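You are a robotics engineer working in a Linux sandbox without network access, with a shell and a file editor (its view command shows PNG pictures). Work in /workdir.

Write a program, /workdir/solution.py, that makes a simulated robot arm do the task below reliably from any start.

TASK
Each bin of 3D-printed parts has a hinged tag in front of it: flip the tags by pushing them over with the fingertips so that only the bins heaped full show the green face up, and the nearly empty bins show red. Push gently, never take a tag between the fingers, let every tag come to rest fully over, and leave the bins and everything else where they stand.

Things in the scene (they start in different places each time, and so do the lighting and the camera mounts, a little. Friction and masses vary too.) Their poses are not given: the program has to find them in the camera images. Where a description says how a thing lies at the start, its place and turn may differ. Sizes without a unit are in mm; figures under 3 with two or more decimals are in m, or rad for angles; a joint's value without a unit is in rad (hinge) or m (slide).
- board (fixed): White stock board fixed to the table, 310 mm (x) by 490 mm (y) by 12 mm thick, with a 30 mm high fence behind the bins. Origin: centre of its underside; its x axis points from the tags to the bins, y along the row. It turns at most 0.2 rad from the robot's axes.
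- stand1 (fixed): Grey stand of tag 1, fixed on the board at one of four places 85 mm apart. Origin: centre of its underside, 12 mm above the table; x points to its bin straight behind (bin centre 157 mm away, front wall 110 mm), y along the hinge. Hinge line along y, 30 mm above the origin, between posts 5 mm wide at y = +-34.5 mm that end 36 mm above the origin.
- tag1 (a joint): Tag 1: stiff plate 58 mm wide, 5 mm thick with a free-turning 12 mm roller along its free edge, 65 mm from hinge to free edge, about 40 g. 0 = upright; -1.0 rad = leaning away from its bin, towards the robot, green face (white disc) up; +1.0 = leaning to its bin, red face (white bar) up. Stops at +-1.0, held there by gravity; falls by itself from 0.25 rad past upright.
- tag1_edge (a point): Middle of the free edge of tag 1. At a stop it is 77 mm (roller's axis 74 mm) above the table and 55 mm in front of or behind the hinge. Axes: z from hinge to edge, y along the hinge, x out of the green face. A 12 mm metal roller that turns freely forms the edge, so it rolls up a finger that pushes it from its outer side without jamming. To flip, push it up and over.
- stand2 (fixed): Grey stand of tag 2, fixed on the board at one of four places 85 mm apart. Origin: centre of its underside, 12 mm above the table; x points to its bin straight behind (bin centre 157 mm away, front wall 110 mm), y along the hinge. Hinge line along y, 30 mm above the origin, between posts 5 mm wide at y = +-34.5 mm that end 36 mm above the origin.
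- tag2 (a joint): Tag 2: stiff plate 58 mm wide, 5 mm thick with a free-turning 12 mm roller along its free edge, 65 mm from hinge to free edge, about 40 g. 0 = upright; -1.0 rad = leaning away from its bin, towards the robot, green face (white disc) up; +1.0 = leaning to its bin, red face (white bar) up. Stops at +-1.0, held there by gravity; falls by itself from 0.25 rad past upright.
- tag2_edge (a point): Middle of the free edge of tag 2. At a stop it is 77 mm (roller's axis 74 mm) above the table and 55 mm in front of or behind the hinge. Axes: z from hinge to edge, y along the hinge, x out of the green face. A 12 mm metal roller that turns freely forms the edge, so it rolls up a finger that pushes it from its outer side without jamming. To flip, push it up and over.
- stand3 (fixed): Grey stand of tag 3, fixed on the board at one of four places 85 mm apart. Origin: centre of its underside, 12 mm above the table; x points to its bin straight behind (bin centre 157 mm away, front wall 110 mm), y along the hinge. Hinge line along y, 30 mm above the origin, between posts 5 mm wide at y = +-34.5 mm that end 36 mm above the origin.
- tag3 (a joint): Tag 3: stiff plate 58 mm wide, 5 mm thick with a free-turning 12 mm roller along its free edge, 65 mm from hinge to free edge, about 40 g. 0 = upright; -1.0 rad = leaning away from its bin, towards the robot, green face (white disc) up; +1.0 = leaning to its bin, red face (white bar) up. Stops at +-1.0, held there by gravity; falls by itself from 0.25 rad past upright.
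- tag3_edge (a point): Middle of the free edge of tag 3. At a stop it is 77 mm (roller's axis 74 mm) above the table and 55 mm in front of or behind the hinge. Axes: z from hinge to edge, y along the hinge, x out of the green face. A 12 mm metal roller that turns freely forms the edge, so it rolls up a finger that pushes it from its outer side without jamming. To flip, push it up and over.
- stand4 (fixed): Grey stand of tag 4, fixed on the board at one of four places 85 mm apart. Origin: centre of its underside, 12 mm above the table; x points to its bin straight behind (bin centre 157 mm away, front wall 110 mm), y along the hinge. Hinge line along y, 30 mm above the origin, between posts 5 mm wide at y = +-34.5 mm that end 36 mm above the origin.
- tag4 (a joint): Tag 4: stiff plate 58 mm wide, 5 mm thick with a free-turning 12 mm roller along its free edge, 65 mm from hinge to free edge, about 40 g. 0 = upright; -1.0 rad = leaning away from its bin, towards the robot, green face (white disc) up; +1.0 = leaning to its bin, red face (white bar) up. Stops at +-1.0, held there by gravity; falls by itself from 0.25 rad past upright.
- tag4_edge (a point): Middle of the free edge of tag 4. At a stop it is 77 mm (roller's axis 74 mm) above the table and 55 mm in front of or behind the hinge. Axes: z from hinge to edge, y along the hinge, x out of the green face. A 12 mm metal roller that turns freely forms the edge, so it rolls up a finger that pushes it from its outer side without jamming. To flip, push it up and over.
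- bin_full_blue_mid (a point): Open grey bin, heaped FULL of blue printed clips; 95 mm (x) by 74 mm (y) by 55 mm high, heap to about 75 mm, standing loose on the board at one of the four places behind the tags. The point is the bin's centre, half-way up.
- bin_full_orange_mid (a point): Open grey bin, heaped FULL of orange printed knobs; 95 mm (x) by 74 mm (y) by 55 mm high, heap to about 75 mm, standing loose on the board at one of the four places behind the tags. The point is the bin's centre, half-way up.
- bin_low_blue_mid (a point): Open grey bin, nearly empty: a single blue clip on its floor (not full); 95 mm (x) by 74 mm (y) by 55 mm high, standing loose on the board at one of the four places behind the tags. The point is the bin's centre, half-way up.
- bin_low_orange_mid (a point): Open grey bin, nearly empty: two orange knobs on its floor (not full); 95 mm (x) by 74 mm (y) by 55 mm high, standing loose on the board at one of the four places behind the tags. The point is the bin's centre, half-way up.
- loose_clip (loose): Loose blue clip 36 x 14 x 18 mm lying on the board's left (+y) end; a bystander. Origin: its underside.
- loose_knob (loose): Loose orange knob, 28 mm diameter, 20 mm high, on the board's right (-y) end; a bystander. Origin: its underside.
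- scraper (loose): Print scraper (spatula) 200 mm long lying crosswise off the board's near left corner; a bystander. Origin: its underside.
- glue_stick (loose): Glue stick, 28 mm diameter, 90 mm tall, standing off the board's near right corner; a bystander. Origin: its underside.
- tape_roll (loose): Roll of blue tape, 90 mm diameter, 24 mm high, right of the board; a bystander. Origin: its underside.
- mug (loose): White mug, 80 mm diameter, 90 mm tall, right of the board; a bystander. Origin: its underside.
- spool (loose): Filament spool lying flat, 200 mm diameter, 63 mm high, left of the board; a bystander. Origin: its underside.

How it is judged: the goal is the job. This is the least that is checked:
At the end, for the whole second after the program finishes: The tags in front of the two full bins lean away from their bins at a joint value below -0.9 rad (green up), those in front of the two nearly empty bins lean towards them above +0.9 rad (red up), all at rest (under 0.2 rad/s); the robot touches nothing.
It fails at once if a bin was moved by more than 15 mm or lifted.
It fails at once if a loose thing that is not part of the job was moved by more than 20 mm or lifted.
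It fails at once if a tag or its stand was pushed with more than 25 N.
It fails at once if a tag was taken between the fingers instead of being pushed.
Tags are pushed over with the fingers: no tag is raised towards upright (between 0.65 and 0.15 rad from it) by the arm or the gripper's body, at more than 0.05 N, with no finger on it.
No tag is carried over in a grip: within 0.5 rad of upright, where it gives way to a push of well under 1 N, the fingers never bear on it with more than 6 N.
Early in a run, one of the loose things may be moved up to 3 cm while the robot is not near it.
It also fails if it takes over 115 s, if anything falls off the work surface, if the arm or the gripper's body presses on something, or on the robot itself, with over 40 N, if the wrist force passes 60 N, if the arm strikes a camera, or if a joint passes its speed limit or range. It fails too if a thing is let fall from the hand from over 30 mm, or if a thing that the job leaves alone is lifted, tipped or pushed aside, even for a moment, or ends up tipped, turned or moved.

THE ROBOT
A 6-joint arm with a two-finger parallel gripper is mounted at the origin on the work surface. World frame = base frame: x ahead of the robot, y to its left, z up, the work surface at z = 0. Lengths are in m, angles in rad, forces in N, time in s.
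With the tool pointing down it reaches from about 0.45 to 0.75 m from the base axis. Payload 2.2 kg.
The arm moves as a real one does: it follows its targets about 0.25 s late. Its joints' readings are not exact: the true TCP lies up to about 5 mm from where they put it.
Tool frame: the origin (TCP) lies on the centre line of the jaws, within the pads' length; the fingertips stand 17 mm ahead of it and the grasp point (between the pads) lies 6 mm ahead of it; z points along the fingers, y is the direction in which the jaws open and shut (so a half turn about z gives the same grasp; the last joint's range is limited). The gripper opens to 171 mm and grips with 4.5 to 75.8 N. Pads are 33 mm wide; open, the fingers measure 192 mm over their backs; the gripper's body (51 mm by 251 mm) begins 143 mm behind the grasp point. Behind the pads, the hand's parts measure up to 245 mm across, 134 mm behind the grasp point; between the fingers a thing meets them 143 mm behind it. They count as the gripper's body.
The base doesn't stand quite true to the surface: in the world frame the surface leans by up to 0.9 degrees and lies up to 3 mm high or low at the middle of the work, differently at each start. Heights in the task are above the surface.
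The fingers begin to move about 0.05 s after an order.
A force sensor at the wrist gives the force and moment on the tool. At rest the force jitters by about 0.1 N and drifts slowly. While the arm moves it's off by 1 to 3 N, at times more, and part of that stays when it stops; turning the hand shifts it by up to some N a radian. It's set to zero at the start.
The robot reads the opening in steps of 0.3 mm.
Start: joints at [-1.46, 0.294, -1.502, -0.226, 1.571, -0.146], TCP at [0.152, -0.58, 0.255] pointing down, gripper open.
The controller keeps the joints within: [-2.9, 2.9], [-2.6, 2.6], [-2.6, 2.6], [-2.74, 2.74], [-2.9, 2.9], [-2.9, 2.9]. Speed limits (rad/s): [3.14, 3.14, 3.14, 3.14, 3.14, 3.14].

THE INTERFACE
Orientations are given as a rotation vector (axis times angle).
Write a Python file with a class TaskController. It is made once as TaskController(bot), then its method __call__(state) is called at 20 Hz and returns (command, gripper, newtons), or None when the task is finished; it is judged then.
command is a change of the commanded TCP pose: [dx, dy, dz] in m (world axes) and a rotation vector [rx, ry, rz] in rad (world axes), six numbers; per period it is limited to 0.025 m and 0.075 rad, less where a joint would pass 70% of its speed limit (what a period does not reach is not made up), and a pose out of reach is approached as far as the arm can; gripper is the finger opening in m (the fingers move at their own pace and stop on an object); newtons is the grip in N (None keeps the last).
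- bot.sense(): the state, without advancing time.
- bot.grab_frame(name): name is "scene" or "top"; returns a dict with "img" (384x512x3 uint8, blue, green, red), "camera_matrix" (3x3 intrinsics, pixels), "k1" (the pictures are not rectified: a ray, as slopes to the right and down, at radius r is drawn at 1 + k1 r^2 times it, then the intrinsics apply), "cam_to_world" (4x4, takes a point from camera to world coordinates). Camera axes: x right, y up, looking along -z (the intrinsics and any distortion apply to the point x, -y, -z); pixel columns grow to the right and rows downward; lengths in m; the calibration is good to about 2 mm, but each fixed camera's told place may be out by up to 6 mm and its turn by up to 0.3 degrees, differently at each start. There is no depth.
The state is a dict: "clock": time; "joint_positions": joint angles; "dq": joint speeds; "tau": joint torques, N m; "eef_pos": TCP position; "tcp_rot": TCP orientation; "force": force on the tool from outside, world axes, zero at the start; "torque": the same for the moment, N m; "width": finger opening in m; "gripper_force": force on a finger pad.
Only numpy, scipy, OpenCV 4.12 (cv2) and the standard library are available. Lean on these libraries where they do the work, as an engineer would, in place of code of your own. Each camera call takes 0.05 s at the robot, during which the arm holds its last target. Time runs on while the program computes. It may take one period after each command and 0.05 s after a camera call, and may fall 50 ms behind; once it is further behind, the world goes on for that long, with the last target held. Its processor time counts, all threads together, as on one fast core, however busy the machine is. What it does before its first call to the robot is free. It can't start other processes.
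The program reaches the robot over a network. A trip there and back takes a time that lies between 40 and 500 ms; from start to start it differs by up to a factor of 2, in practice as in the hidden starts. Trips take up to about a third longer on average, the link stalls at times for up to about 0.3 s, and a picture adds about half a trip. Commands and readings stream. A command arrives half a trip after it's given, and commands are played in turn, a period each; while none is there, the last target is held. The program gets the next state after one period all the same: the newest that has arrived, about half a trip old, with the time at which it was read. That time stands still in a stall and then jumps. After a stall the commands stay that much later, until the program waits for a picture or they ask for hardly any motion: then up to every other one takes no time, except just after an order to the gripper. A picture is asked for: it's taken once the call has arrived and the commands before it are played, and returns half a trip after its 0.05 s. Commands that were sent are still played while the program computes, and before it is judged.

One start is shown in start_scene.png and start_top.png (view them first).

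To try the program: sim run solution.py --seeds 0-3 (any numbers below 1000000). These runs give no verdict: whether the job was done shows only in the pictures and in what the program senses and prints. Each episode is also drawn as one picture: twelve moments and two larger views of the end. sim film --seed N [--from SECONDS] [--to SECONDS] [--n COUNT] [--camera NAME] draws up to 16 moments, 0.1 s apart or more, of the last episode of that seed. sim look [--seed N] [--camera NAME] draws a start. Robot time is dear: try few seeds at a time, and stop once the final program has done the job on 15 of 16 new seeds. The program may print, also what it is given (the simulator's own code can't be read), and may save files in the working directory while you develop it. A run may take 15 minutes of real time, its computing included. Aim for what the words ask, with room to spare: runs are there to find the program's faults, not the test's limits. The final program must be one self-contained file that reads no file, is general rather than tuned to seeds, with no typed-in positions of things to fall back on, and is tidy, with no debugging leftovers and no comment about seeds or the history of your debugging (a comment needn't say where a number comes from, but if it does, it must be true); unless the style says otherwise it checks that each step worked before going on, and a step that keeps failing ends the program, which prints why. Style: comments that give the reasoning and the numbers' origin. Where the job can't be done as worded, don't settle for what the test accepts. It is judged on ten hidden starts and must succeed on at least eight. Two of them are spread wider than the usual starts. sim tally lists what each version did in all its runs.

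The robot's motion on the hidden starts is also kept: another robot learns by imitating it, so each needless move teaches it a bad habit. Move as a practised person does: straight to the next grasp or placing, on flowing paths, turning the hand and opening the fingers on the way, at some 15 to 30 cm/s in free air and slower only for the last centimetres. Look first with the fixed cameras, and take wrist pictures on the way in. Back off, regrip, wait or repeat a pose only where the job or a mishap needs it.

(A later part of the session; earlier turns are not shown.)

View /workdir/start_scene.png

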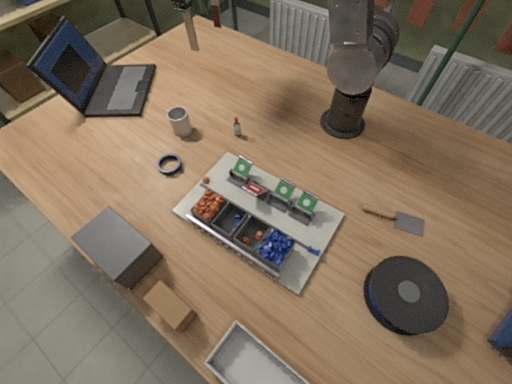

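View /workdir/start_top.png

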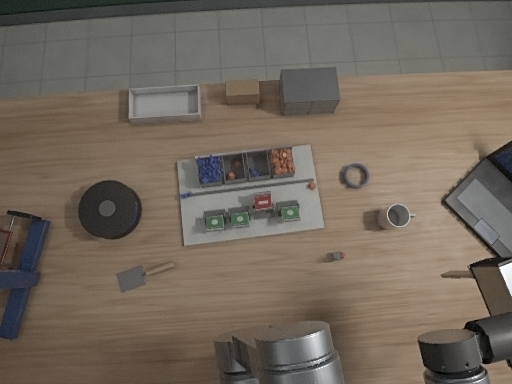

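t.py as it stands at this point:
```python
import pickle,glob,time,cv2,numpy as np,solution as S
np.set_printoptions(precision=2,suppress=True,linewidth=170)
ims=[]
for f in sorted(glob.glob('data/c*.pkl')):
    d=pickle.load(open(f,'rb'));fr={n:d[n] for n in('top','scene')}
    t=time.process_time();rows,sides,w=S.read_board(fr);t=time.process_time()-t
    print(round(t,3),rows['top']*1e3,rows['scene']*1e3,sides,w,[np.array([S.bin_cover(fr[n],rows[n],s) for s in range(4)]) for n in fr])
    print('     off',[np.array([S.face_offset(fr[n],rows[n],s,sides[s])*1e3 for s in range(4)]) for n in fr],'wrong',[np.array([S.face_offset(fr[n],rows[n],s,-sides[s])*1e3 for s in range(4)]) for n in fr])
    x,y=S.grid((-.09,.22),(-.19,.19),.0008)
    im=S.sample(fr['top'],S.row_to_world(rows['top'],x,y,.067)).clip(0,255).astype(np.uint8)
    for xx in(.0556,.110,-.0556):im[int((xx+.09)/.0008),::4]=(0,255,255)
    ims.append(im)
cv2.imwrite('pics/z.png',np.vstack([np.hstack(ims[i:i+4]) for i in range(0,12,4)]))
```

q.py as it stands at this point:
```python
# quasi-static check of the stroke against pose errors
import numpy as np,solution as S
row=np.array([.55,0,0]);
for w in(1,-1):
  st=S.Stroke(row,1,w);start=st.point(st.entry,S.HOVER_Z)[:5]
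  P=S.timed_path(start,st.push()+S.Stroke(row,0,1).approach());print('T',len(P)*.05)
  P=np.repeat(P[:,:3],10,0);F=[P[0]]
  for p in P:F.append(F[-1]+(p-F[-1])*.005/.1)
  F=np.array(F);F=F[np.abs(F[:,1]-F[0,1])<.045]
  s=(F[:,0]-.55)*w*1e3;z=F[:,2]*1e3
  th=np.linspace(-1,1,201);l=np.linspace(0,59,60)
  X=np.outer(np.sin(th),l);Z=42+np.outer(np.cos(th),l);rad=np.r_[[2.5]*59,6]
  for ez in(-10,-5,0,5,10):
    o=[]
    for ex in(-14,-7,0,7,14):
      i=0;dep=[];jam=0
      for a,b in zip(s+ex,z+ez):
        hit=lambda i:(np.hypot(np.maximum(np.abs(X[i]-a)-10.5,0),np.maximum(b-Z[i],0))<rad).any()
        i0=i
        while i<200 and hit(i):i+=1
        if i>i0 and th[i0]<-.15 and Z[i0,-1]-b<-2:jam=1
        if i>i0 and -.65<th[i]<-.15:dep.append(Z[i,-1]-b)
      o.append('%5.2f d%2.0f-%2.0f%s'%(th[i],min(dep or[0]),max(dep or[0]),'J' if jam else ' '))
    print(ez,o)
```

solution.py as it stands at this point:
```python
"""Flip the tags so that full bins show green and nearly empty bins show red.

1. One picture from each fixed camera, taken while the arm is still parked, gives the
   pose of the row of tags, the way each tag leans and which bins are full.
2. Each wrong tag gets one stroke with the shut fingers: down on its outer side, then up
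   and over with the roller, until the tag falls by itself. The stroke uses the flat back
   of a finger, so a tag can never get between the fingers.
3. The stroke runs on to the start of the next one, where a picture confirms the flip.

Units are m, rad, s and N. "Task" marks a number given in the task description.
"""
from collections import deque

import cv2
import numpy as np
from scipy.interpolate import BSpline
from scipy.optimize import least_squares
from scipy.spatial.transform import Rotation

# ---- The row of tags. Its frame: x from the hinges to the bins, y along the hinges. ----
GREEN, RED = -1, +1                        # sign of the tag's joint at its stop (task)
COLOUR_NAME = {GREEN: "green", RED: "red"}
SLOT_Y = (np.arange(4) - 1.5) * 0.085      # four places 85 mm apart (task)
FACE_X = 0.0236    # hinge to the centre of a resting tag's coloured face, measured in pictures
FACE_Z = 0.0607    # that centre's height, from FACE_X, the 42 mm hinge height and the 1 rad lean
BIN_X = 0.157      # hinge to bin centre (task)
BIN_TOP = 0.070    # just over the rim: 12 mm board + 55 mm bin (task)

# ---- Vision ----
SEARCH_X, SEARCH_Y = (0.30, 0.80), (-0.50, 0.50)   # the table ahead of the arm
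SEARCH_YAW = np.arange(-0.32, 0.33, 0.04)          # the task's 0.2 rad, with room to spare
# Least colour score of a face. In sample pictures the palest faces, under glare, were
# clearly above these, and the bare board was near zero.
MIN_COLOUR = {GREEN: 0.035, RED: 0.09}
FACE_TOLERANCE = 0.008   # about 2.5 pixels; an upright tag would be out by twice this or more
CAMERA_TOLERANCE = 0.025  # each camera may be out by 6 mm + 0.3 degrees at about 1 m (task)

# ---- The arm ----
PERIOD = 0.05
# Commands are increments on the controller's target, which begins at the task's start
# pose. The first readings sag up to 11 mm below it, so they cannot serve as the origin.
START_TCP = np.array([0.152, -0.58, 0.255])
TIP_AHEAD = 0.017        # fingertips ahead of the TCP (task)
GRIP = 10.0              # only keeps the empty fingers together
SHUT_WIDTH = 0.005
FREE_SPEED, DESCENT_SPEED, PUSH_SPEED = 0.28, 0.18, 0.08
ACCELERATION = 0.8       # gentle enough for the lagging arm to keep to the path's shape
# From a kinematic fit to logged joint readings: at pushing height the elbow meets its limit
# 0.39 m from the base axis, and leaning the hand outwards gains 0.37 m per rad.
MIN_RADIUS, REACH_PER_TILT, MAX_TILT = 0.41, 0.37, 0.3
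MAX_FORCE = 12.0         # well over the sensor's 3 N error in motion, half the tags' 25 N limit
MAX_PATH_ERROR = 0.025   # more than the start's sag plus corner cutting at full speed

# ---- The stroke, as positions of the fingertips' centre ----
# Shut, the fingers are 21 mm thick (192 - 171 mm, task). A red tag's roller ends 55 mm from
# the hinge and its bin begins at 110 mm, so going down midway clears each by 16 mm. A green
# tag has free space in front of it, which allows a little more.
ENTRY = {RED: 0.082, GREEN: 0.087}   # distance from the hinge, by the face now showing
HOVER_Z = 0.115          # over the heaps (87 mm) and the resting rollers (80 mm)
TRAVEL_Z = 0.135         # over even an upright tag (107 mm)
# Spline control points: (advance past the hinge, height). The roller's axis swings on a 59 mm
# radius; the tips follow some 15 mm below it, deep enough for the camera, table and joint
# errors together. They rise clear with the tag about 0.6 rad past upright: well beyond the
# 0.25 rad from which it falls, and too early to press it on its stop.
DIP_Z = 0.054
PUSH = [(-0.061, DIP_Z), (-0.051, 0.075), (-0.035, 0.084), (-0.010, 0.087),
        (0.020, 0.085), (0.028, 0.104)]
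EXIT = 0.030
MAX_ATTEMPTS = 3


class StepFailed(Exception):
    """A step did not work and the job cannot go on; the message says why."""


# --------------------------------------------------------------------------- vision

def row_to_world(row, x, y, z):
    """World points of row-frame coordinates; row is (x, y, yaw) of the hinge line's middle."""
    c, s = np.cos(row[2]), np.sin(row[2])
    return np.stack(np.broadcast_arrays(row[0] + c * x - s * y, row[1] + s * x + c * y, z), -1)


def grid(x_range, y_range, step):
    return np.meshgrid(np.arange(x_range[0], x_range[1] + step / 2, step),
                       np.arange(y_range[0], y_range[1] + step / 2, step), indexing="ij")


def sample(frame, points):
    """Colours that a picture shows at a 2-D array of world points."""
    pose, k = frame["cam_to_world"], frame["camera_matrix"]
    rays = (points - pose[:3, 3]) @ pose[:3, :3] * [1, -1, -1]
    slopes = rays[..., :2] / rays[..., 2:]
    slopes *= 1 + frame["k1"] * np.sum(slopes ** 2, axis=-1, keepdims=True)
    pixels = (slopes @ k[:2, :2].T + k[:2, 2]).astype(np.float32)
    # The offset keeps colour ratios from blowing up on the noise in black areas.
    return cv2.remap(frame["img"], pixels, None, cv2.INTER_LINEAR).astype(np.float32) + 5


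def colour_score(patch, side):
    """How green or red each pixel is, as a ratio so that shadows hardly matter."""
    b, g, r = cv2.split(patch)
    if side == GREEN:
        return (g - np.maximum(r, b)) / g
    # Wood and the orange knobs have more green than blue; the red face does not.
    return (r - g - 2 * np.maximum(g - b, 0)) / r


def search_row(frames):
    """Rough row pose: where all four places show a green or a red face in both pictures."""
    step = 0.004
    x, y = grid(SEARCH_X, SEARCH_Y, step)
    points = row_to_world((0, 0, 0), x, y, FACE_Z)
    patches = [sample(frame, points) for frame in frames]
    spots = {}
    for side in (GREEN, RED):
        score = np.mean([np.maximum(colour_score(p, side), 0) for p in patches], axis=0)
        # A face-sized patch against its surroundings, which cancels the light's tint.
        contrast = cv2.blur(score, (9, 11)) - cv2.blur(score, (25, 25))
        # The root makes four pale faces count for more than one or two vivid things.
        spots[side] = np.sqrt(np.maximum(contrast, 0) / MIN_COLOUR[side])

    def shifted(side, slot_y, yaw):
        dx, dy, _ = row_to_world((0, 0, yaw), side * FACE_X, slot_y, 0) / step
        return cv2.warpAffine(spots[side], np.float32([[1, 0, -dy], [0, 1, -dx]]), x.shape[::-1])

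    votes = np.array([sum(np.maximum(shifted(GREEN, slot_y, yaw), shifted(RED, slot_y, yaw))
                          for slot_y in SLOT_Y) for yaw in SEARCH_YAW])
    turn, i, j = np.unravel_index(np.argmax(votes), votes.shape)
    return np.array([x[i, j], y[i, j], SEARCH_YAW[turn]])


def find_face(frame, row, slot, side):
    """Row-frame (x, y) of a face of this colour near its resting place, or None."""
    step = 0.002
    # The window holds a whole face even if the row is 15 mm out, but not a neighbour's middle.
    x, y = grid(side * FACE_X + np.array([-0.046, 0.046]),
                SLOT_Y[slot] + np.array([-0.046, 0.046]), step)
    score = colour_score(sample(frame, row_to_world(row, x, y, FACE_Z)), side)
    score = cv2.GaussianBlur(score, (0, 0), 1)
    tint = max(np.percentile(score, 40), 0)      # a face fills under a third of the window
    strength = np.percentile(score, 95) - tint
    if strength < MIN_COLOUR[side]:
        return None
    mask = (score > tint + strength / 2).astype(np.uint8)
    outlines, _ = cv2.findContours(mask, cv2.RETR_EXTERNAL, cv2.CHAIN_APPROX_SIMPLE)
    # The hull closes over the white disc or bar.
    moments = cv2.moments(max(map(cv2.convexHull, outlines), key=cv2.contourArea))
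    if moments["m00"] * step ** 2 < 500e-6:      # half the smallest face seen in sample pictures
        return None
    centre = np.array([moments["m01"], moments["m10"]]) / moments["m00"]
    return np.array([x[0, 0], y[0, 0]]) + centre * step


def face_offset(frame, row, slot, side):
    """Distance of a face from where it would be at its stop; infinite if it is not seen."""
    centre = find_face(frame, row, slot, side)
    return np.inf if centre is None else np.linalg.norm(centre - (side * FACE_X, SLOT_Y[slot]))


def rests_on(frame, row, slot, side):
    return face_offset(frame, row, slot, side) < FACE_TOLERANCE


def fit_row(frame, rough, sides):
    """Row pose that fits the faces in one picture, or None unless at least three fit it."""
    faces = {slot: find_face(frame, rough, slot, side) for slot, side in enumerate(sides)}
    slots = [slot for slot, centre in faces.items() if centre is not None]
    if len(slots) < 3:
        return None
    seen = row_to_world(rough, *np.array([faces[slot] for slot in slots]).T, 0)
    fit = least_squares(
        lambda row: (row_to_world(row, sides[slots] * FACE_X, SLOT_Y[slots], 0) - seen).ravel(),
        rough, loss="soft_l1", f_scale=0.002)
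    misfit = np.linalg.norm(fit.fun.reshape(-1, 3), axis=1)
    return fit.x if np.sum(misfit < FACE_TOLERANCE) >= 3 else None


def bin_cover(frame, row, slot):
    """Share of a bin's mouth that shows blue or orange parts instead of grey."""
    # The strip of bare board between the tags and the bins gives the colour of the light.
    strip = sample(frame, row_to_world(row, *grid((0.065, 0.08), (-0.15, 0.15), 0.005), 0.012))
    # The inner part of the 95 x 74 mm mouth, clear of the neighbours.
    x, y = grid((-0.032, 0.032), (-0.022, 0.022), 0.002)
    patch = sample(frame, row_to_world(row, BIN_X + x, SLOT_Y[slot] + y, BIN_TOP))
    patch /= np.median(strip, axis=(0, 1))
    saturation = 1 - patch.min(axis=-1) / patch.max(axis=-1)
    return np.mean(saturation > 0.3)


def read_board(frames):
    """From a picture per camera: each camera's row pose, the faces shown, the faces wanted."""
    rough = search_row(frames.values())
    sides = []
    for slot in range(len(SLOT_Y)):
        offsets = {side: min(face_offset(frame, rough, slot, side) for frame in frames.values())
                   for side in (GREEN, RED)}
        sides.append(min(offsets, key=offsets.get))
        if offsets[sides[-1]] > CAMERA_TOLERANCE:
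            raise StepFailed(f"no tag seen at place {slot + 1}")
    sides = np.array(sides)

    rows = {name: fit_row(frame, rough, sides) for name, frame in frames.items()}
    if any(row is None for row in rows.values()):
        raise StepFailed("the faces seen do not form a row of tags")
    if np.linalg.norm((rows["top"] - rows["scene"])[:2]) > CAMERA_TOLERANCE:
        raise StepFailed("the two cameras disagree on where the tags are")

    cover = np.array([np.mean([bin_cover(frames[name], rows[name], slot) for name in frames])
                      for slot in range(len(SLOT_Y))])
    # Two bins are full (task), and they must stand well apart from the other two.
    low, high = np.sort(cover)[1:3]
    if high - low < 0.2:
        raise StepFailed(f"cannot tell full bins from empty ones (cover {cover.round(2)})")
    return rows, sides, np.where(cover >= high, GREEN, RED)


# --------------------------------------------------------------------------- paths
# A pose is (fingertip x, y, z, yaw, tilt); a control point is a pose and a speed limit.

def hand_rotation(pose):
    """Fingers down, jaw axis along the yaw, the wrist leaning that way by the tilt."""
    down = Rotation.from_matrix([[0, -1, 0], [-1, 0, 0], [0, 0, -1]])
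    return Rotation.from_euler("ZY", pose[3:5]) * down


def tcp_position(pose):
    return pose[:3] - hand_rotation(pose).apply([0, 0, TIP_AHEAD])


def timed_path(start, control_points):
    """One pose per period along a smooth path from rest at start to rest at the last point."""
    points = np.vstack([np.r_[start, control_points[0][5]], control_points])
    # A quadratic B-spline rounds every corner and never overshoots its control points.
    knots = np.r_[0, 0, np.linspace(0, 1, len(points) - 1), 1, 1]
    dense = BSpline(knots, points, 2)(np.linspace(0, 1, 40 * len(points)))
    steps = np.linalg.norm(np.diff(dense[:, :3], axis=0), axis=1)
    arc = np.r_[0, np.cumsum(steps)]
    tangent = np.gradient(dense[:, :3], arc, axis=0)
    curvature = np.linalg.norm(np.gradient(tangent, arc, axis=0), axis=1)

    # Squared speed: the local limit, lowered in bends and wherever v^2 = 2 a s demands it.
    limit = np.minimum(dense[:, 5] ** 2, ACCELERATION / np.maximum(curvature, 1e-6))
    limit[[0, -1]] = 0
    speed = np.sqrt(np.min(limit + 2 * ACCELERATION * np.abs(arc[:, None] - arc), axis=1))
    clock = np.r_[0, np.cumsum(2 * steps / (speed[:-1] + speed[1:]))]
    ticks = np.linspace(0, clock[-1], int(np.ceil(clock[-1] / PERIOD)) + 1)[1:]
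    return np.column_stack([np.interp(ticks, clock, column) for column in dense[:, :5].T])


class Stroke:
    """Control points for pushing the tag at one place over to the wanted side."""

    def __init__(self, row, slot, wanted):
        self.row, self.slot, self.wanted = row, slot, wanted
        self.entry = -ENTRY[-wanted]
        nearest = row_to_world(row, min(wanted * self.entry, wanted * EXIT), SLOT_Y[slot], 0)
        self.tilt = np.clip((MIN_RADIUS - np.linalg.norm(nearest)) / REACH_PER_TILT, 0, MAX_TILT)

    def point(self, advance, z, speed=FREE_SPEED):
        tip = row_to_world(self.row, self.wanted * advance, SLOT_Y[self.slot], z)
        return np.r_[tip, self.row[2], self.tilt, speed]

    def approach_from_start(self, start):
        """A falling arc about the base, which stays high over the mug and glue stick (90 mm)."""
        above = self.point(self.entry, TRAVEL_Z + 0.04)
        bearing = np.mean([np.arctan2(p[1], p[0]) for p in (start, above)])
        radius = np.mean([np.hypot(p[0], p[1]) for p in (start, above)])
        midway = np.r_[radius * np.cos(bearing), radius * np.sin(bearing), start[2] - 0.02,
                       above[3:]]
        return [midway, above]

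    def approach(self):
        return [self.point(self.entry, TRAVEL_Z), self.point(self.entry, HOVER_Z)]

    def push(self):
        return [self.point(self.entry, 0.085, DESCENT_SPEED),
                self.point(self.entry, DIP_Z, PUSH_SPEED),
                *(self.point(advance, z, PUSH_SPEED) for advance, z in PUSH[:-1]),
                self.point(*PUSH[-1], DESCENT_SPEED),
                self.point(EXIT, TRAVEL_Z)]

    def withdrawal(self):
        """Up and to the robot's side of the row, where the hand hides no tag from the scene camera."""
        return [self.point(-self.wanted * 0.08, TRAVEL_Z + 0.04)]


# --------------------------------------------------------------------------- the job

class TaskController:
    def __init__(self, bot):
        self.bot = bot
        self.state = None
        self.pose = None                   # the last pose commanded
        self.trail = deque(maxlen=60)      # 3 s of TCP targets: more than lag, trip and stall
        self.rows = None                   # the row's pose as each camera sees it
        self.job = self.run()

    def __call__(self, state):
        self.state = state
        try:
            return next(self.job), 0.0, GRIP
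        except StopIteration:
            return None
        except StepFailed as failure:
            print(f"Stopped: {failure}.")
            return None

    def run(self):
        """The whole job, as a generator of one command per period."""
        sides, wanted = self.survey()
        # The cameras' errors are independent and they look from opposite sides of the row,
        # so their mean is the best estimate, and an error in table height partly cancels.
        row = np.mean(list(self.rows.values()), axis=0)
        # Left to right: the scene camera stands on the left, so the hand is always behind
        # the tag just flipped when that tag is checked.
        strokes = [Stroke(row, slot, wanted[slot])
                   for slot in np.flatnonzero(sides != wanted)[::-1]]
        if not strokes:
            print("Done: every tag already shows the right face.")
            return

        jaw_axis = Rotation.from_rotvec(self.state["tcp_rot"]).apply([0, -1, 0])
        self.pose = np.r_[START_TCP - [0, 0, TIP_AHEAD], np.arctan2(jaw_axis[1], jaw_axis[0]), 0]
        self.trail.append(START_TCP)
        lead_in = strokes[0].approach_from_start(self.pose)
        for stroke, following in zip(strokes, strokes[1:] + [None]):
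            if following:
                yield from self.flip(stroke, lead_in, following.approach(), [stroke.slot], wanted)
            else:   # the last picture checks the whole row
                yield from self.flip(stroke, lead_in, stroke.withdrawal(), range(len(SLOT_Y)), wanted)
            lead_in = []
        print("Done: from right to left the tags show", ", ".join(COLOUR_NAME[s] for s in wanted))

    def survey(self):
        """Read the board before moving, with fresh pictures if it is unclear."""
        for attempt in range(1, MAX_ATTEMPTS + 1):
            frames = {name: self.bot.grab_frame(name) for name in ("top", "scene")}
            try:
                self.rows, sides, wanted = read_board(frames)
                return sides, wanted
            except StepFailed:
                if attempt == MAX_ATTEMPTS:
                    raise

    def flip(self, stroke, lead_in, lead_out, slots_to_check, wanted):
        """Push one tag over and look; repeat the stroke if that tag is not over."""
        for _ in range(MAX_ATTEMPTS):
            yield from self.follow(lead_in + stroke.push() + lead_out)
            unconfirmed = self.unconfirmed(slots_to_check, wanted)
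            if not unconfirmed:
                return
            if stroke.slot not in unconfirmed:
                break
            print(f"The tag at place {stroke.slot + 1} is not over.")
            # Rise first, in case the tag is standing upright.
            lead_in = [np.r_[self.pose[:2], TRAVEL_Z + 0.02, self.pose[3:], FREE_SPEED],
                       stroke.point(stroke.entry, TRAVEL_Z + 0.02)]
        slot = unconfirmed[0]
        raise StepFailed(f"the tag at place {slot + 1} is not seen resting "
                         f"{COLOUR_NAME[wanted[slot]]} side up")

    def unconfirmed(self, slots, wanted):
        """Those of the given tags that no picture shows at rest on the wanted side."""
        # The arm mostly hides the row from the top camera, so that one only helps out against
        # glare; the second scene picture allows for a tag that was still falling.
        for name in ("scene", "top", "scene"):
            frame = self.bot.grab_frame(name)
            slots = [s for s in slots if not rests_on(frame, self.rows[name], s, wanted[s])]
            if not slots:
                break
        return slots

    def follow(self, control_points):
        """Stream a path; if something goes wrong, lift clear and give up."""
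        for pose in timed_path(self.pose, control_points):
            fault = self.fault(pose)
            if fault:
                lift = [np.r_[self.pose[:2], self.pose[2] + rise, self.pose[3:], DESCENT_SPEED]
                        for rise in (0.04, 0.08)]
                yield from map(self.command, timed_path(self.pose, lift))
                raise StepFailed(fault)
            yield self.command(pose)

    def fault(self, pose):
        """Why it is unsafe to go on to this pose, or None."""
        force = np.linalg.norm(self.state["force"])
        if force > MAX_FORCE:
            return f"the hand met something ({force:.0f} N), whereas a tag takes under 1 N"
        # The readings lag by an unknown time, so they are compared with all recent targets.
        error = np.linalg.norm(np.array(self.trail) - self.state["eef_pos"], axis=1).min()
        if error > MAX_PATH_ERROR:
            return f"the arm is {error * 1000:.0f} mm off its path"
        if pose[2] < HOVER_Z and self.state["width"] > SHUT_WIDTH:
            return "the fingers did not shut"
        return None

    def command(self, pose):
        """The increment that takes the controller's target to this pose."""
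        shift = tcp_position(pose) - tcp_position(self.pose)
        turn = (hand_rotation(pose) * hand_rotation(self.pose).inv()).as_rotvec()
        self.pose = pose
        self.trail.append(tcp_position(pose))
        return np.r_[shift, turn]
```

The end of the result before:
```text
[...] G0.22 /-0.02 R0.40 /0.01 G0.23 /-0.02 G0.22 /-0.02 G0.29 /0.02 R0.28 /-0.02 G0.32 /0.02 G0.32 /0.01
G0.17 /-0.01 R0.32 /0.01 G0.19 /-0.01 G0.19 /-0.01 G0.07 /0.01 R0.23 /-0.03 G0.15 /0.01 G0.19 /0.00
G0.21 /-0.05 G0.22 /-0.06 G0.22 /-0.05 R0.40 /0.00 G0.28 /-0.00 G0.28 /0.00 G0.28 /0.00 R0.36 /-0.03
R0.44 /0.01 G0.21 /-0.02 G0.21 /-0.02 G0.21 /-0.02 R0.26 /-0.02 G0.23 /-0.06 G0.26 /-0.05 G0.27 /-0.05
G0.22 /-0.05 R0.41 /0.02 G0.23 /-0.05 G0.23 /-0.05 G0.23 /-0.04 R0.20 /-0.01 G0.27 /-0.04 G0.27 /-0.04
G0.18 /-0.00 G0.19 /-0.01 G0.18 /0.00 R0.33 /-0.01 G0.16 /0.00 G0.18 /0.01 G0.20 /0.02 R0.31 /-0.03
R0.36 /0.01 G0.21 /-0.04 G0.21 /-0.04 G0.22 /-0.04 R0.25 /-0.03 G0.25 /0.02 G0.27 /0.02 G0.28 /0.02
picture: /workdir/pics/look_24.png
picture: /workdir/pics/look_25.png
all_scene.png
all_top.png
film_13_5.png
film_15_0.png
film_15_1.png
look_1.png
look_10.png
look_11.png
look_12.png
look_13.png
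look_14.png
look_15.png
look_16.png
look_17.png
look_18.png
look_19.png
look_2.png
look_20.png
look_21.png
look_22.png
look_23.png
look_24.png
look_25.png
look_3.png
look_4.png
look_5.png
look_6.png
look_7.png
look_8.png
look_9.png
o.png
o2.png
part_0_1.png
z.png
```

```bash
cd /workdir; python3 - <<'E'
import cv2,numpy as np
t=[cv2.imread(f'pics/look_{i}.png') for i in range(2,26)];print(t[0].shape)
h,w=t[0].shape[:2]
t=[cv2.resize(cv2.resize(a,(512,384),interpolation=cv2.INTER_AREA)[90:330,130:400],None,fx=1.2,fy=1.2) for a in t]
cv2.imwrite('pics/z.png',np.vstack([np.hstack(t[i:i+6]) for i in range(0,24,6)]))
E
```

View /workdir/pics/z.png

```text
(384, 512, 3)
```

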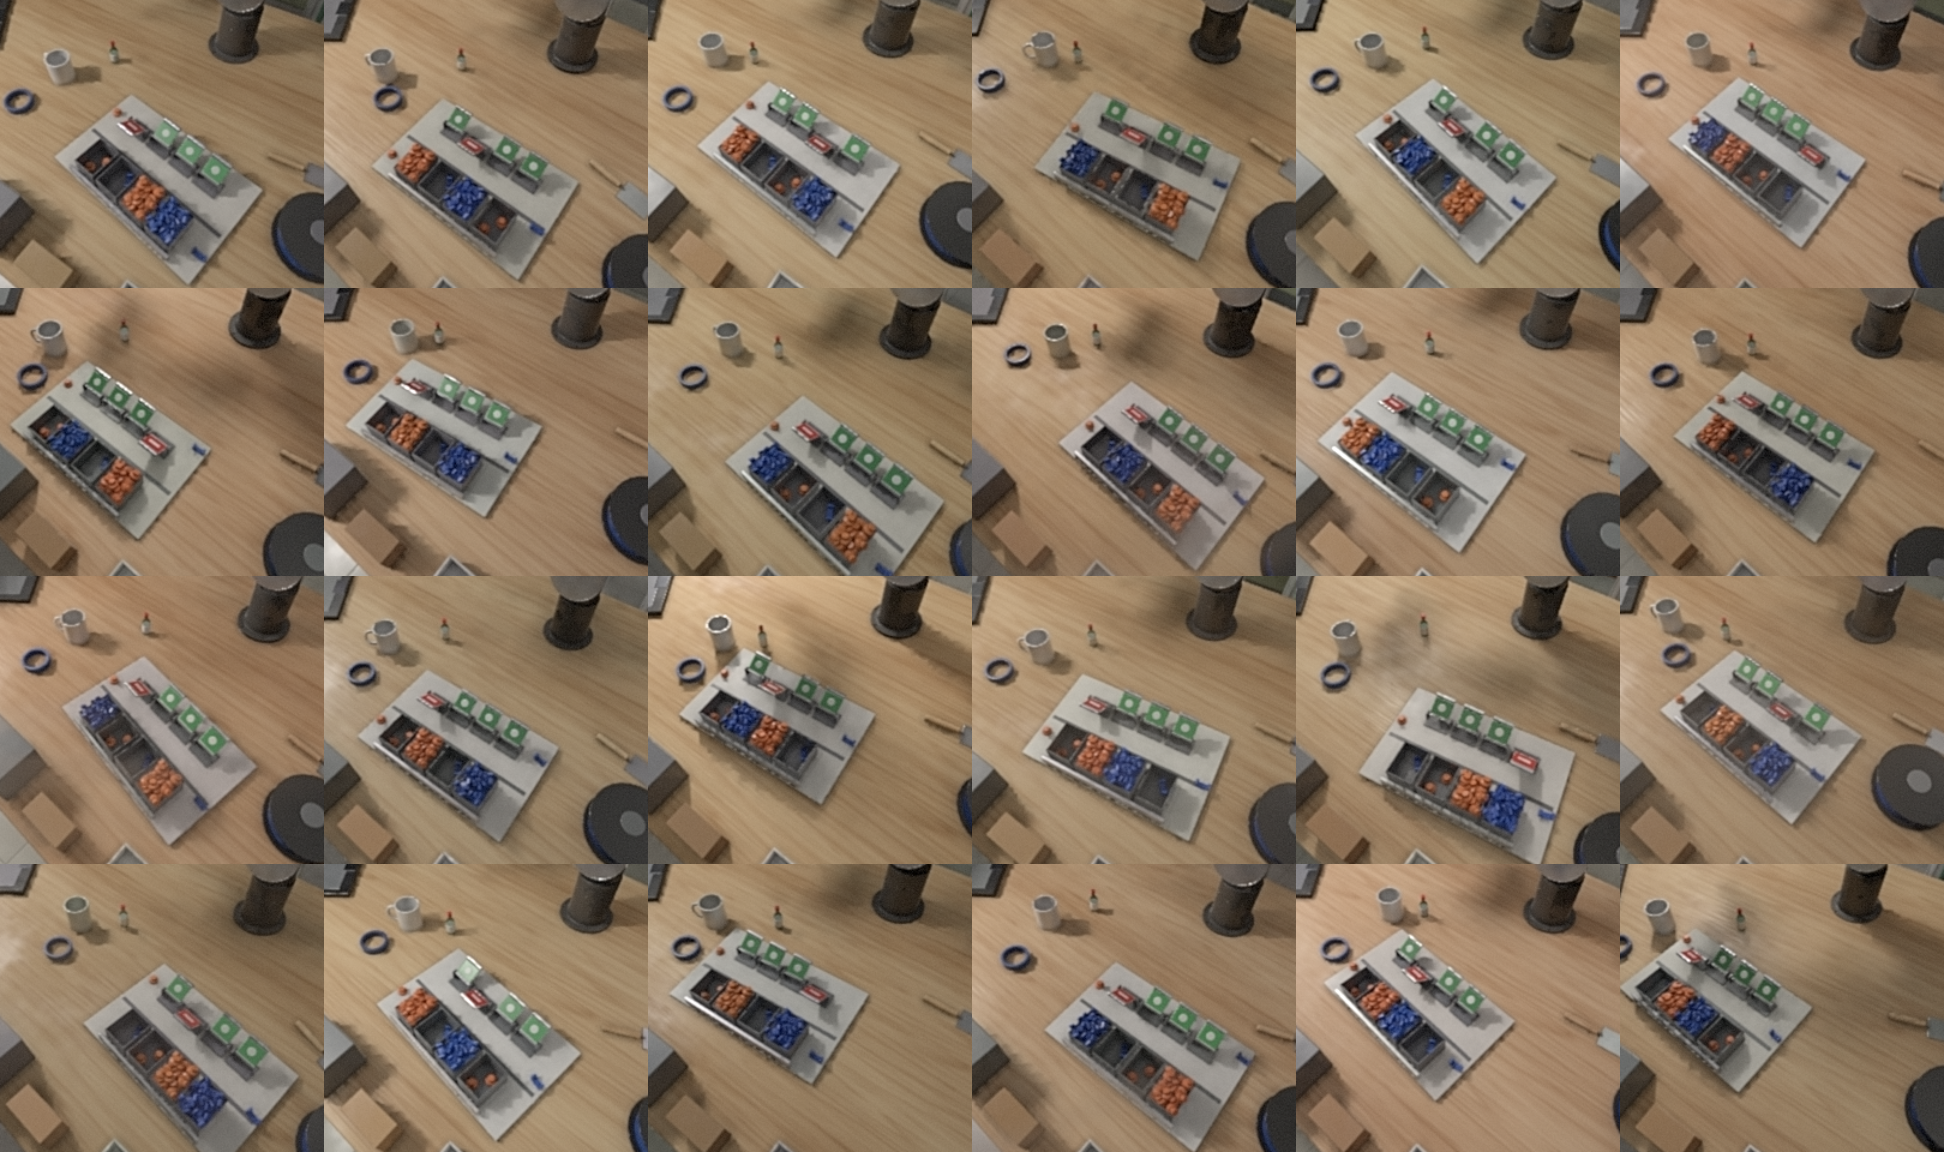

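```bash
cd /workdir; python3 - <<'E'
s=open('solution.py').read()
def rep(a,b):
    global s
    assert s.count(a)==1,a
    s=s.replace(a,b)
rep("from collections import deque\n\n","")
rep("""DIP_Z = 0.054
PUSH = [(-0.061, DIP_Z), (-0.051, 0.075), (-0.035, 0.084),""","""DIP_Z = 0.051
PUSH = [(-0.060, DIP_Z), (-0.050, 0.074), (-0.035, 0.084),""")
rep("""# Least colour score of a face. In sample pictures the palest faces, under glare, were
# clearly above these, and the bare board was near zero.""","""# Least colour score of a face: half that of the palest faces, under glare, in sample pictures.""")
rep("""FACE_TOLERANCE = 0.008   # about 2.5 pixels; an upright tag would be out by twice this or more
CAMERA_TOLERANCE = 0.025  # each""","""FACE_TOLERANCE = 0.008     # about 2.5 pixels; an upright tag would be some 20 mm out
CAMERA_TOLERANCE = 0.025   # each""")
rep("""SHUT_WIDTH = 0.005
FREE_SPEED, DESCENT_SPEED, PUSH_SPEED = 0.28, 0.18, 0.08
""","""SHUT_WIDTH = 0.005
SHUT_TIME = 3.0          # 1.4 s to shut (measured), plus the slowest trip and some stalls
FREE_SPEED, DESCENT_SPEED = 0.28, 0.18   # within the task's 15 to 30 cm/s for free air
PUSH_SPEED = 0.08        # slow enough to nudge a 40 g tag over rather than bat it
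""")
rep("""EXIT = 0.030
MAX_ATTEMPTS = 3
""","""EXIT = 0.030             # advance at which the tips are back at travel height

MAX_ATTEMPTS = 3         # per step, before the program gives up
""")
rep('''    """Rough row pose: where all four places show a green or a red face in both pictures."""''',
    '''    """Rough row pose at which all four places show a green or a red face, and which ones."""''')
rep("""    votes = np.array([sum(np.maximum(shifted(GREEN, slot_y, yaw), shifted(RED, slot_y, yaw))
                          for slot_y in SLOT_Y) for yaw in SEARCH_YAW])
    turn, i, j = np.unravel_index(np.argmax(votes), votes.shape)
    return np.array([x[i, j], y[i, j], SEARCH_YAW[turn]])
""","""    green, red = (np.array([[shifted(side, slot_y, yaw) for yaw in SEARCH_YAW]
                            for slot_y in SLOT_Y]) for side in (GREEN, RED))
    votes = np.maximum(green, red).sum(axis=0)
    turn, i, j = np.unravel_index(np.argmax(votes), votes.shape)
    sides = np.where(green[:, turn, i, j] > red[:, turn, i, j], GREEN, RED)
    return np.array([x[i, j], y[i, j], SEARCH_YAW[turn]]), sides
""")
rep("# a face fills under a third of the window","# a face fills a third of the window at most")
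rep("# half the smallest face seen in sample pictures","# under half the smallest in sample pictures")
rep("""def rests_on(frame, row, slot, side):
    return face_offset(frame, row, slot, side) < FACE_TOLERANCE


""","")
rep('''or None unless at least three fit it."""''','''or None if they do not form a row."""''')
rep("    if len(slots) < 3:\n","    if len(slots) < 2:      # two fix the pose, should glare wash out the others\n")
rep("np.sum(misfit < FACE_TOLERANCE) >= 3 else","np.median(misfit) < FACE_TOLERANCE / 2 else")
rep("""    rough = search_row(frames.values())
    sides = []
    for slot in range(len(SLOT_Y)):
        offsets = {side: min(face_offset(frame, rough, slot, side) for frame in frames.values())
                   for side in (GREEN, RED)}
        sides.append(min(offsets, key=offsets.get))
        if offsets[sides[-1]] > CAMERA_TOLERANCE:
            raise StepFailed(f"no tag seen at place {slot + 1}")
    sides = np.array(sides)
""","""    rough, sides = search_row(frames.values())
    for slot, side in enumerate(sides):
        if min(face_offset(f, rough, slot, side) for f in frames.values()) > CAMERA_TOLERANCE:
            raise StepFailed(f"no tag seen at place {slot + 1}")
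""")
rep("    return np.mean(saturation > 0.3)\n","    return np.mean(saturation > 0.3)   # sample pictures: 0.9 to 1 if full, up to 0.3 if low\n")
rep('''"""Up and to the robot's side of the row, where the hand hides no tag from the scene camera."""''','''"""Up to the robot's side of the row, out of the scene camera's view of the tags."""''')
rep("self.trail = deque(maxlen=60)      # 3 s of TCP targets: more than lag, trip and stall","self.trail = []                    # the TCP targets so far, one per period")
rep("""            if following:
                yield from self.flip(stroke, lead_in, following.approach(), [stroke.slot], wanted)
            else:   # the last picture checks the whole row
                yield from self.flip(stroke, lead_in, stroke.withdrawal(), range(len(SLOT_Y)), wanted)
""","""            if following:
                lead_out, slots_to_check = following.approach(), [stroke.slot]
            else:   # the last picture checks the whole row
                lead_out, slots_to_check = stroke.withdrawal(), range(len(SLOT_Y))
            yield from self.flip(stroke, lead_in, lead_out, slots_to_check, wanted)
""")
rep("""            # Rise first, in case the tag is standing upright.
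            lead_in = [np.r_[self.pose[:2], TRAVEL_Z + 0.02, self.pose[3:], FREE_SPEED],
                       stroke.point(stroke.entry, TRAVEL_Z + 0.02)]
""","""            # Go back high, in case the tag is standing upright.
            z = max(self.pose[2], TRAVEL_Z + 0.02)
            lead_in = [np.r_[self.pose[:2], z, self.pose[3:], FREE_SPEED],
                       stroke.point(stroke.entry, z)]
""")
rep("""            slots = [s for s in slots if not rests_on(frame, self.rows[name], s, wanted[s])]
""","""            slots = [slot for slot in slots
                     if face_offset(frame, self.rows[name], slot, wanted[slot]) > FACE_TOLERANCE]
""")
rep("fault = self.fault(pose)","fault = self.fault()")
rep('''    def fault(self, pose):
        """Why it is unsafe to go on to this pose, or None."""''','''    def fault(self):
        """Why it is unsafe to go on, or None."""''')
rep("compared with all recent targets","compared with the whole path so far")
rep("if pose[2] < HOVER_Z and self.state","if len(self.trail) * PERIOD > SHUT_TIME and self.state")
open('solution.py','w').write(s)
E
awk 'length>100' solution.py; python3 t.py | grep -v off | cut -c1-110; python3 q.py | head -6
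# forced tilt, and a first stroke that is too high so that it misses
cat solution.py dbg_tail.py > dbg.py; cat >> dbg.py <<'E'
MIN_RADIUS=0.51
_p=Stroke.push;_n=[0]
def _push(s):
    P=_p(s);_n[0]+=1
    if _n[0] in(1,4):
        for p in P:p[2]=max(p[2],.10)
    return P
Stroke.push=_push
E
sim run dbg.py --seeds 1 --film
```

```text
0.053 [522.01  17.16 160.18] [530.62  10.8  169.5 ] [-1 -1 -1  1] [ 1  1 -1 -1] [array([0.03, 0.21, 1.  , 1.  
0.042 [ 559.07   42.12 -176.03] [ 545.88   39.33 -170.32] [ 1 -1 -1 -1] [ 1  1 -1 -1] [array([0.07, 0.14, 1.  
0.04 [ 506.65 -125.5  -149.86] [ 501.91 -118.23 -134.85] [-1 -1 -1  1] [-1  1 -1  1] [array([1.  , 0.05, 0.97,
0.04 [486.43  99.01 -80.65] [486.66  97.99 -66.38] [ 1 -1 -1 -1] [ 1  1 -1 -1] [array([0.08, 0.21, 1.  , 1.  ]
0.042 [ 543.38   11.75 -157.62] [ 542.28   10.93 -151.1 ] [-1  1 -1 -1] [-1  1  1 -1] [array([1.  , 0.07, 0.1 
0.045 [539.5  -28.77  29.9 ] [540.98 -23.8   31.83] [-1  1 -1 -1] [ 1 -1  1 -1] [array([0.2 , 1.  , 0.07, 1.  
0.044 [ 486.37 -120.68  -42.01] [ 489.2  -118.76  -43.15] [-1  1 -1 -1] [ 1 -1  1 -1] [array([0.  , 0.89, 0.06
0.047 [540.63  21.7   95.46] [531.93  23.5   96.78] [-1 -1 -1  1] [-1  1 -1  1] [array([1.  , 0.04, 1.  , 0.08
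0.048 [475.   -13.46 -97.82] [471.45  -9.41 -89.64] [ 1 -1 -1 -1] [ 1 -1  1 -1] [array([0.25, 0.99, 0.11, 1.  
0.04 [502.65  12.05  99.2 ] [507.61  13.75  98.71] [-1  1 -1 -1] [ 1 -1 -1  1] [array([0.05, 1.  , 0.98, 0.14]
0.046 [ 543.98  -17.32 -132.41] [ 544.85  -13.02 -123.89] [-1 -1 -1  1] [ 1 -1  1 -1] [array([0.12, 1.  , 0.01
0.043 [ 485.65  -46.06 -164.78] [ 492.03  -46.69 -166.64] [ 1 -1 -1 -1] [-1  1  1 -1] [array([1.  , 0.16, 0.11
T 3.1500000000000004
-10 [' 0.50 d19-24 ', ' 0.62 d23-25 ', ' 0.73 d26-31 ', ' 0.85 d28-41 ', ' 0.94 d31-46 ']
-5 [' 0.47 d14-19 ', ' 0.59 d18-20 ', ' 0.70 d21-26 ', ' 0.80 d23-36 ', ' 0.88 d26-41 ']
0 [' 0.45 d 9-14 ', ' 0.55 d13-15 ', ' 0.65 d16-21 ', ' 0.74 d18-31 ', ' 0.81 d21-36 ']
5 [' 0.40 d 4- 9 ', ' 0.51 d 8-10 ', ' 0.59 d11-16 ', ' 0.67 d13-26 ', ' 0.72 d16-31 ']
10 ['-1.00 d 0- 0 ', ' 0.44 d 3- 5 ', ' 0.52 d 6-11 ', ' 0.58 d 8-21 ', ' 0.61 d11-26 ']
seed 1: ran (28.41 s, 0.07 s of it while the program computed)
  peaks (forces smoothed over 0.04 s; joint_speed as a share of its limit): {'wrist_N': 1.62, 'joint_speed': 0.25}
  printed:
    t=9.4 [3] pics 3 off [inf] tilt 0.16
    The tag at place 4 is not over.
    t=14.5 [3] pics 1 off [np.float64(2.4)] tilt 0.16
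    t=18.3 [1] pics 1 off [np.float64(3.3)] tilt 0.09
    t=22.9 [0, 1, 2, 3] pics 3 off [inf, np.float64(3.2), np.float64(1.4), np.float64(1.9)] tilt 0.09
    The tag at place 1 is not over.
    t=26.8 [0, 1, 2, 3] pics 1 off [np.float64(2.4), np.float64(3.0), np.float64(1.3), np.float64(2.2)] tilt 0.09
    Done: from right to left the tags show red, red, green, green
    {'top': array([0.52201286, 0.01716129, 0.16018105]), 'scene': array([0.53062401, 0.01079693, 0.16950304])}
    start [ 0.152  -0.5782  0.2496] end err [ 98.6  16.9 -51.5] maxF 3.4 q3 -2.14 patherr 7.6
seed 1 drawn, picture: /workdir/pics/film_16_1.png
1 run
```

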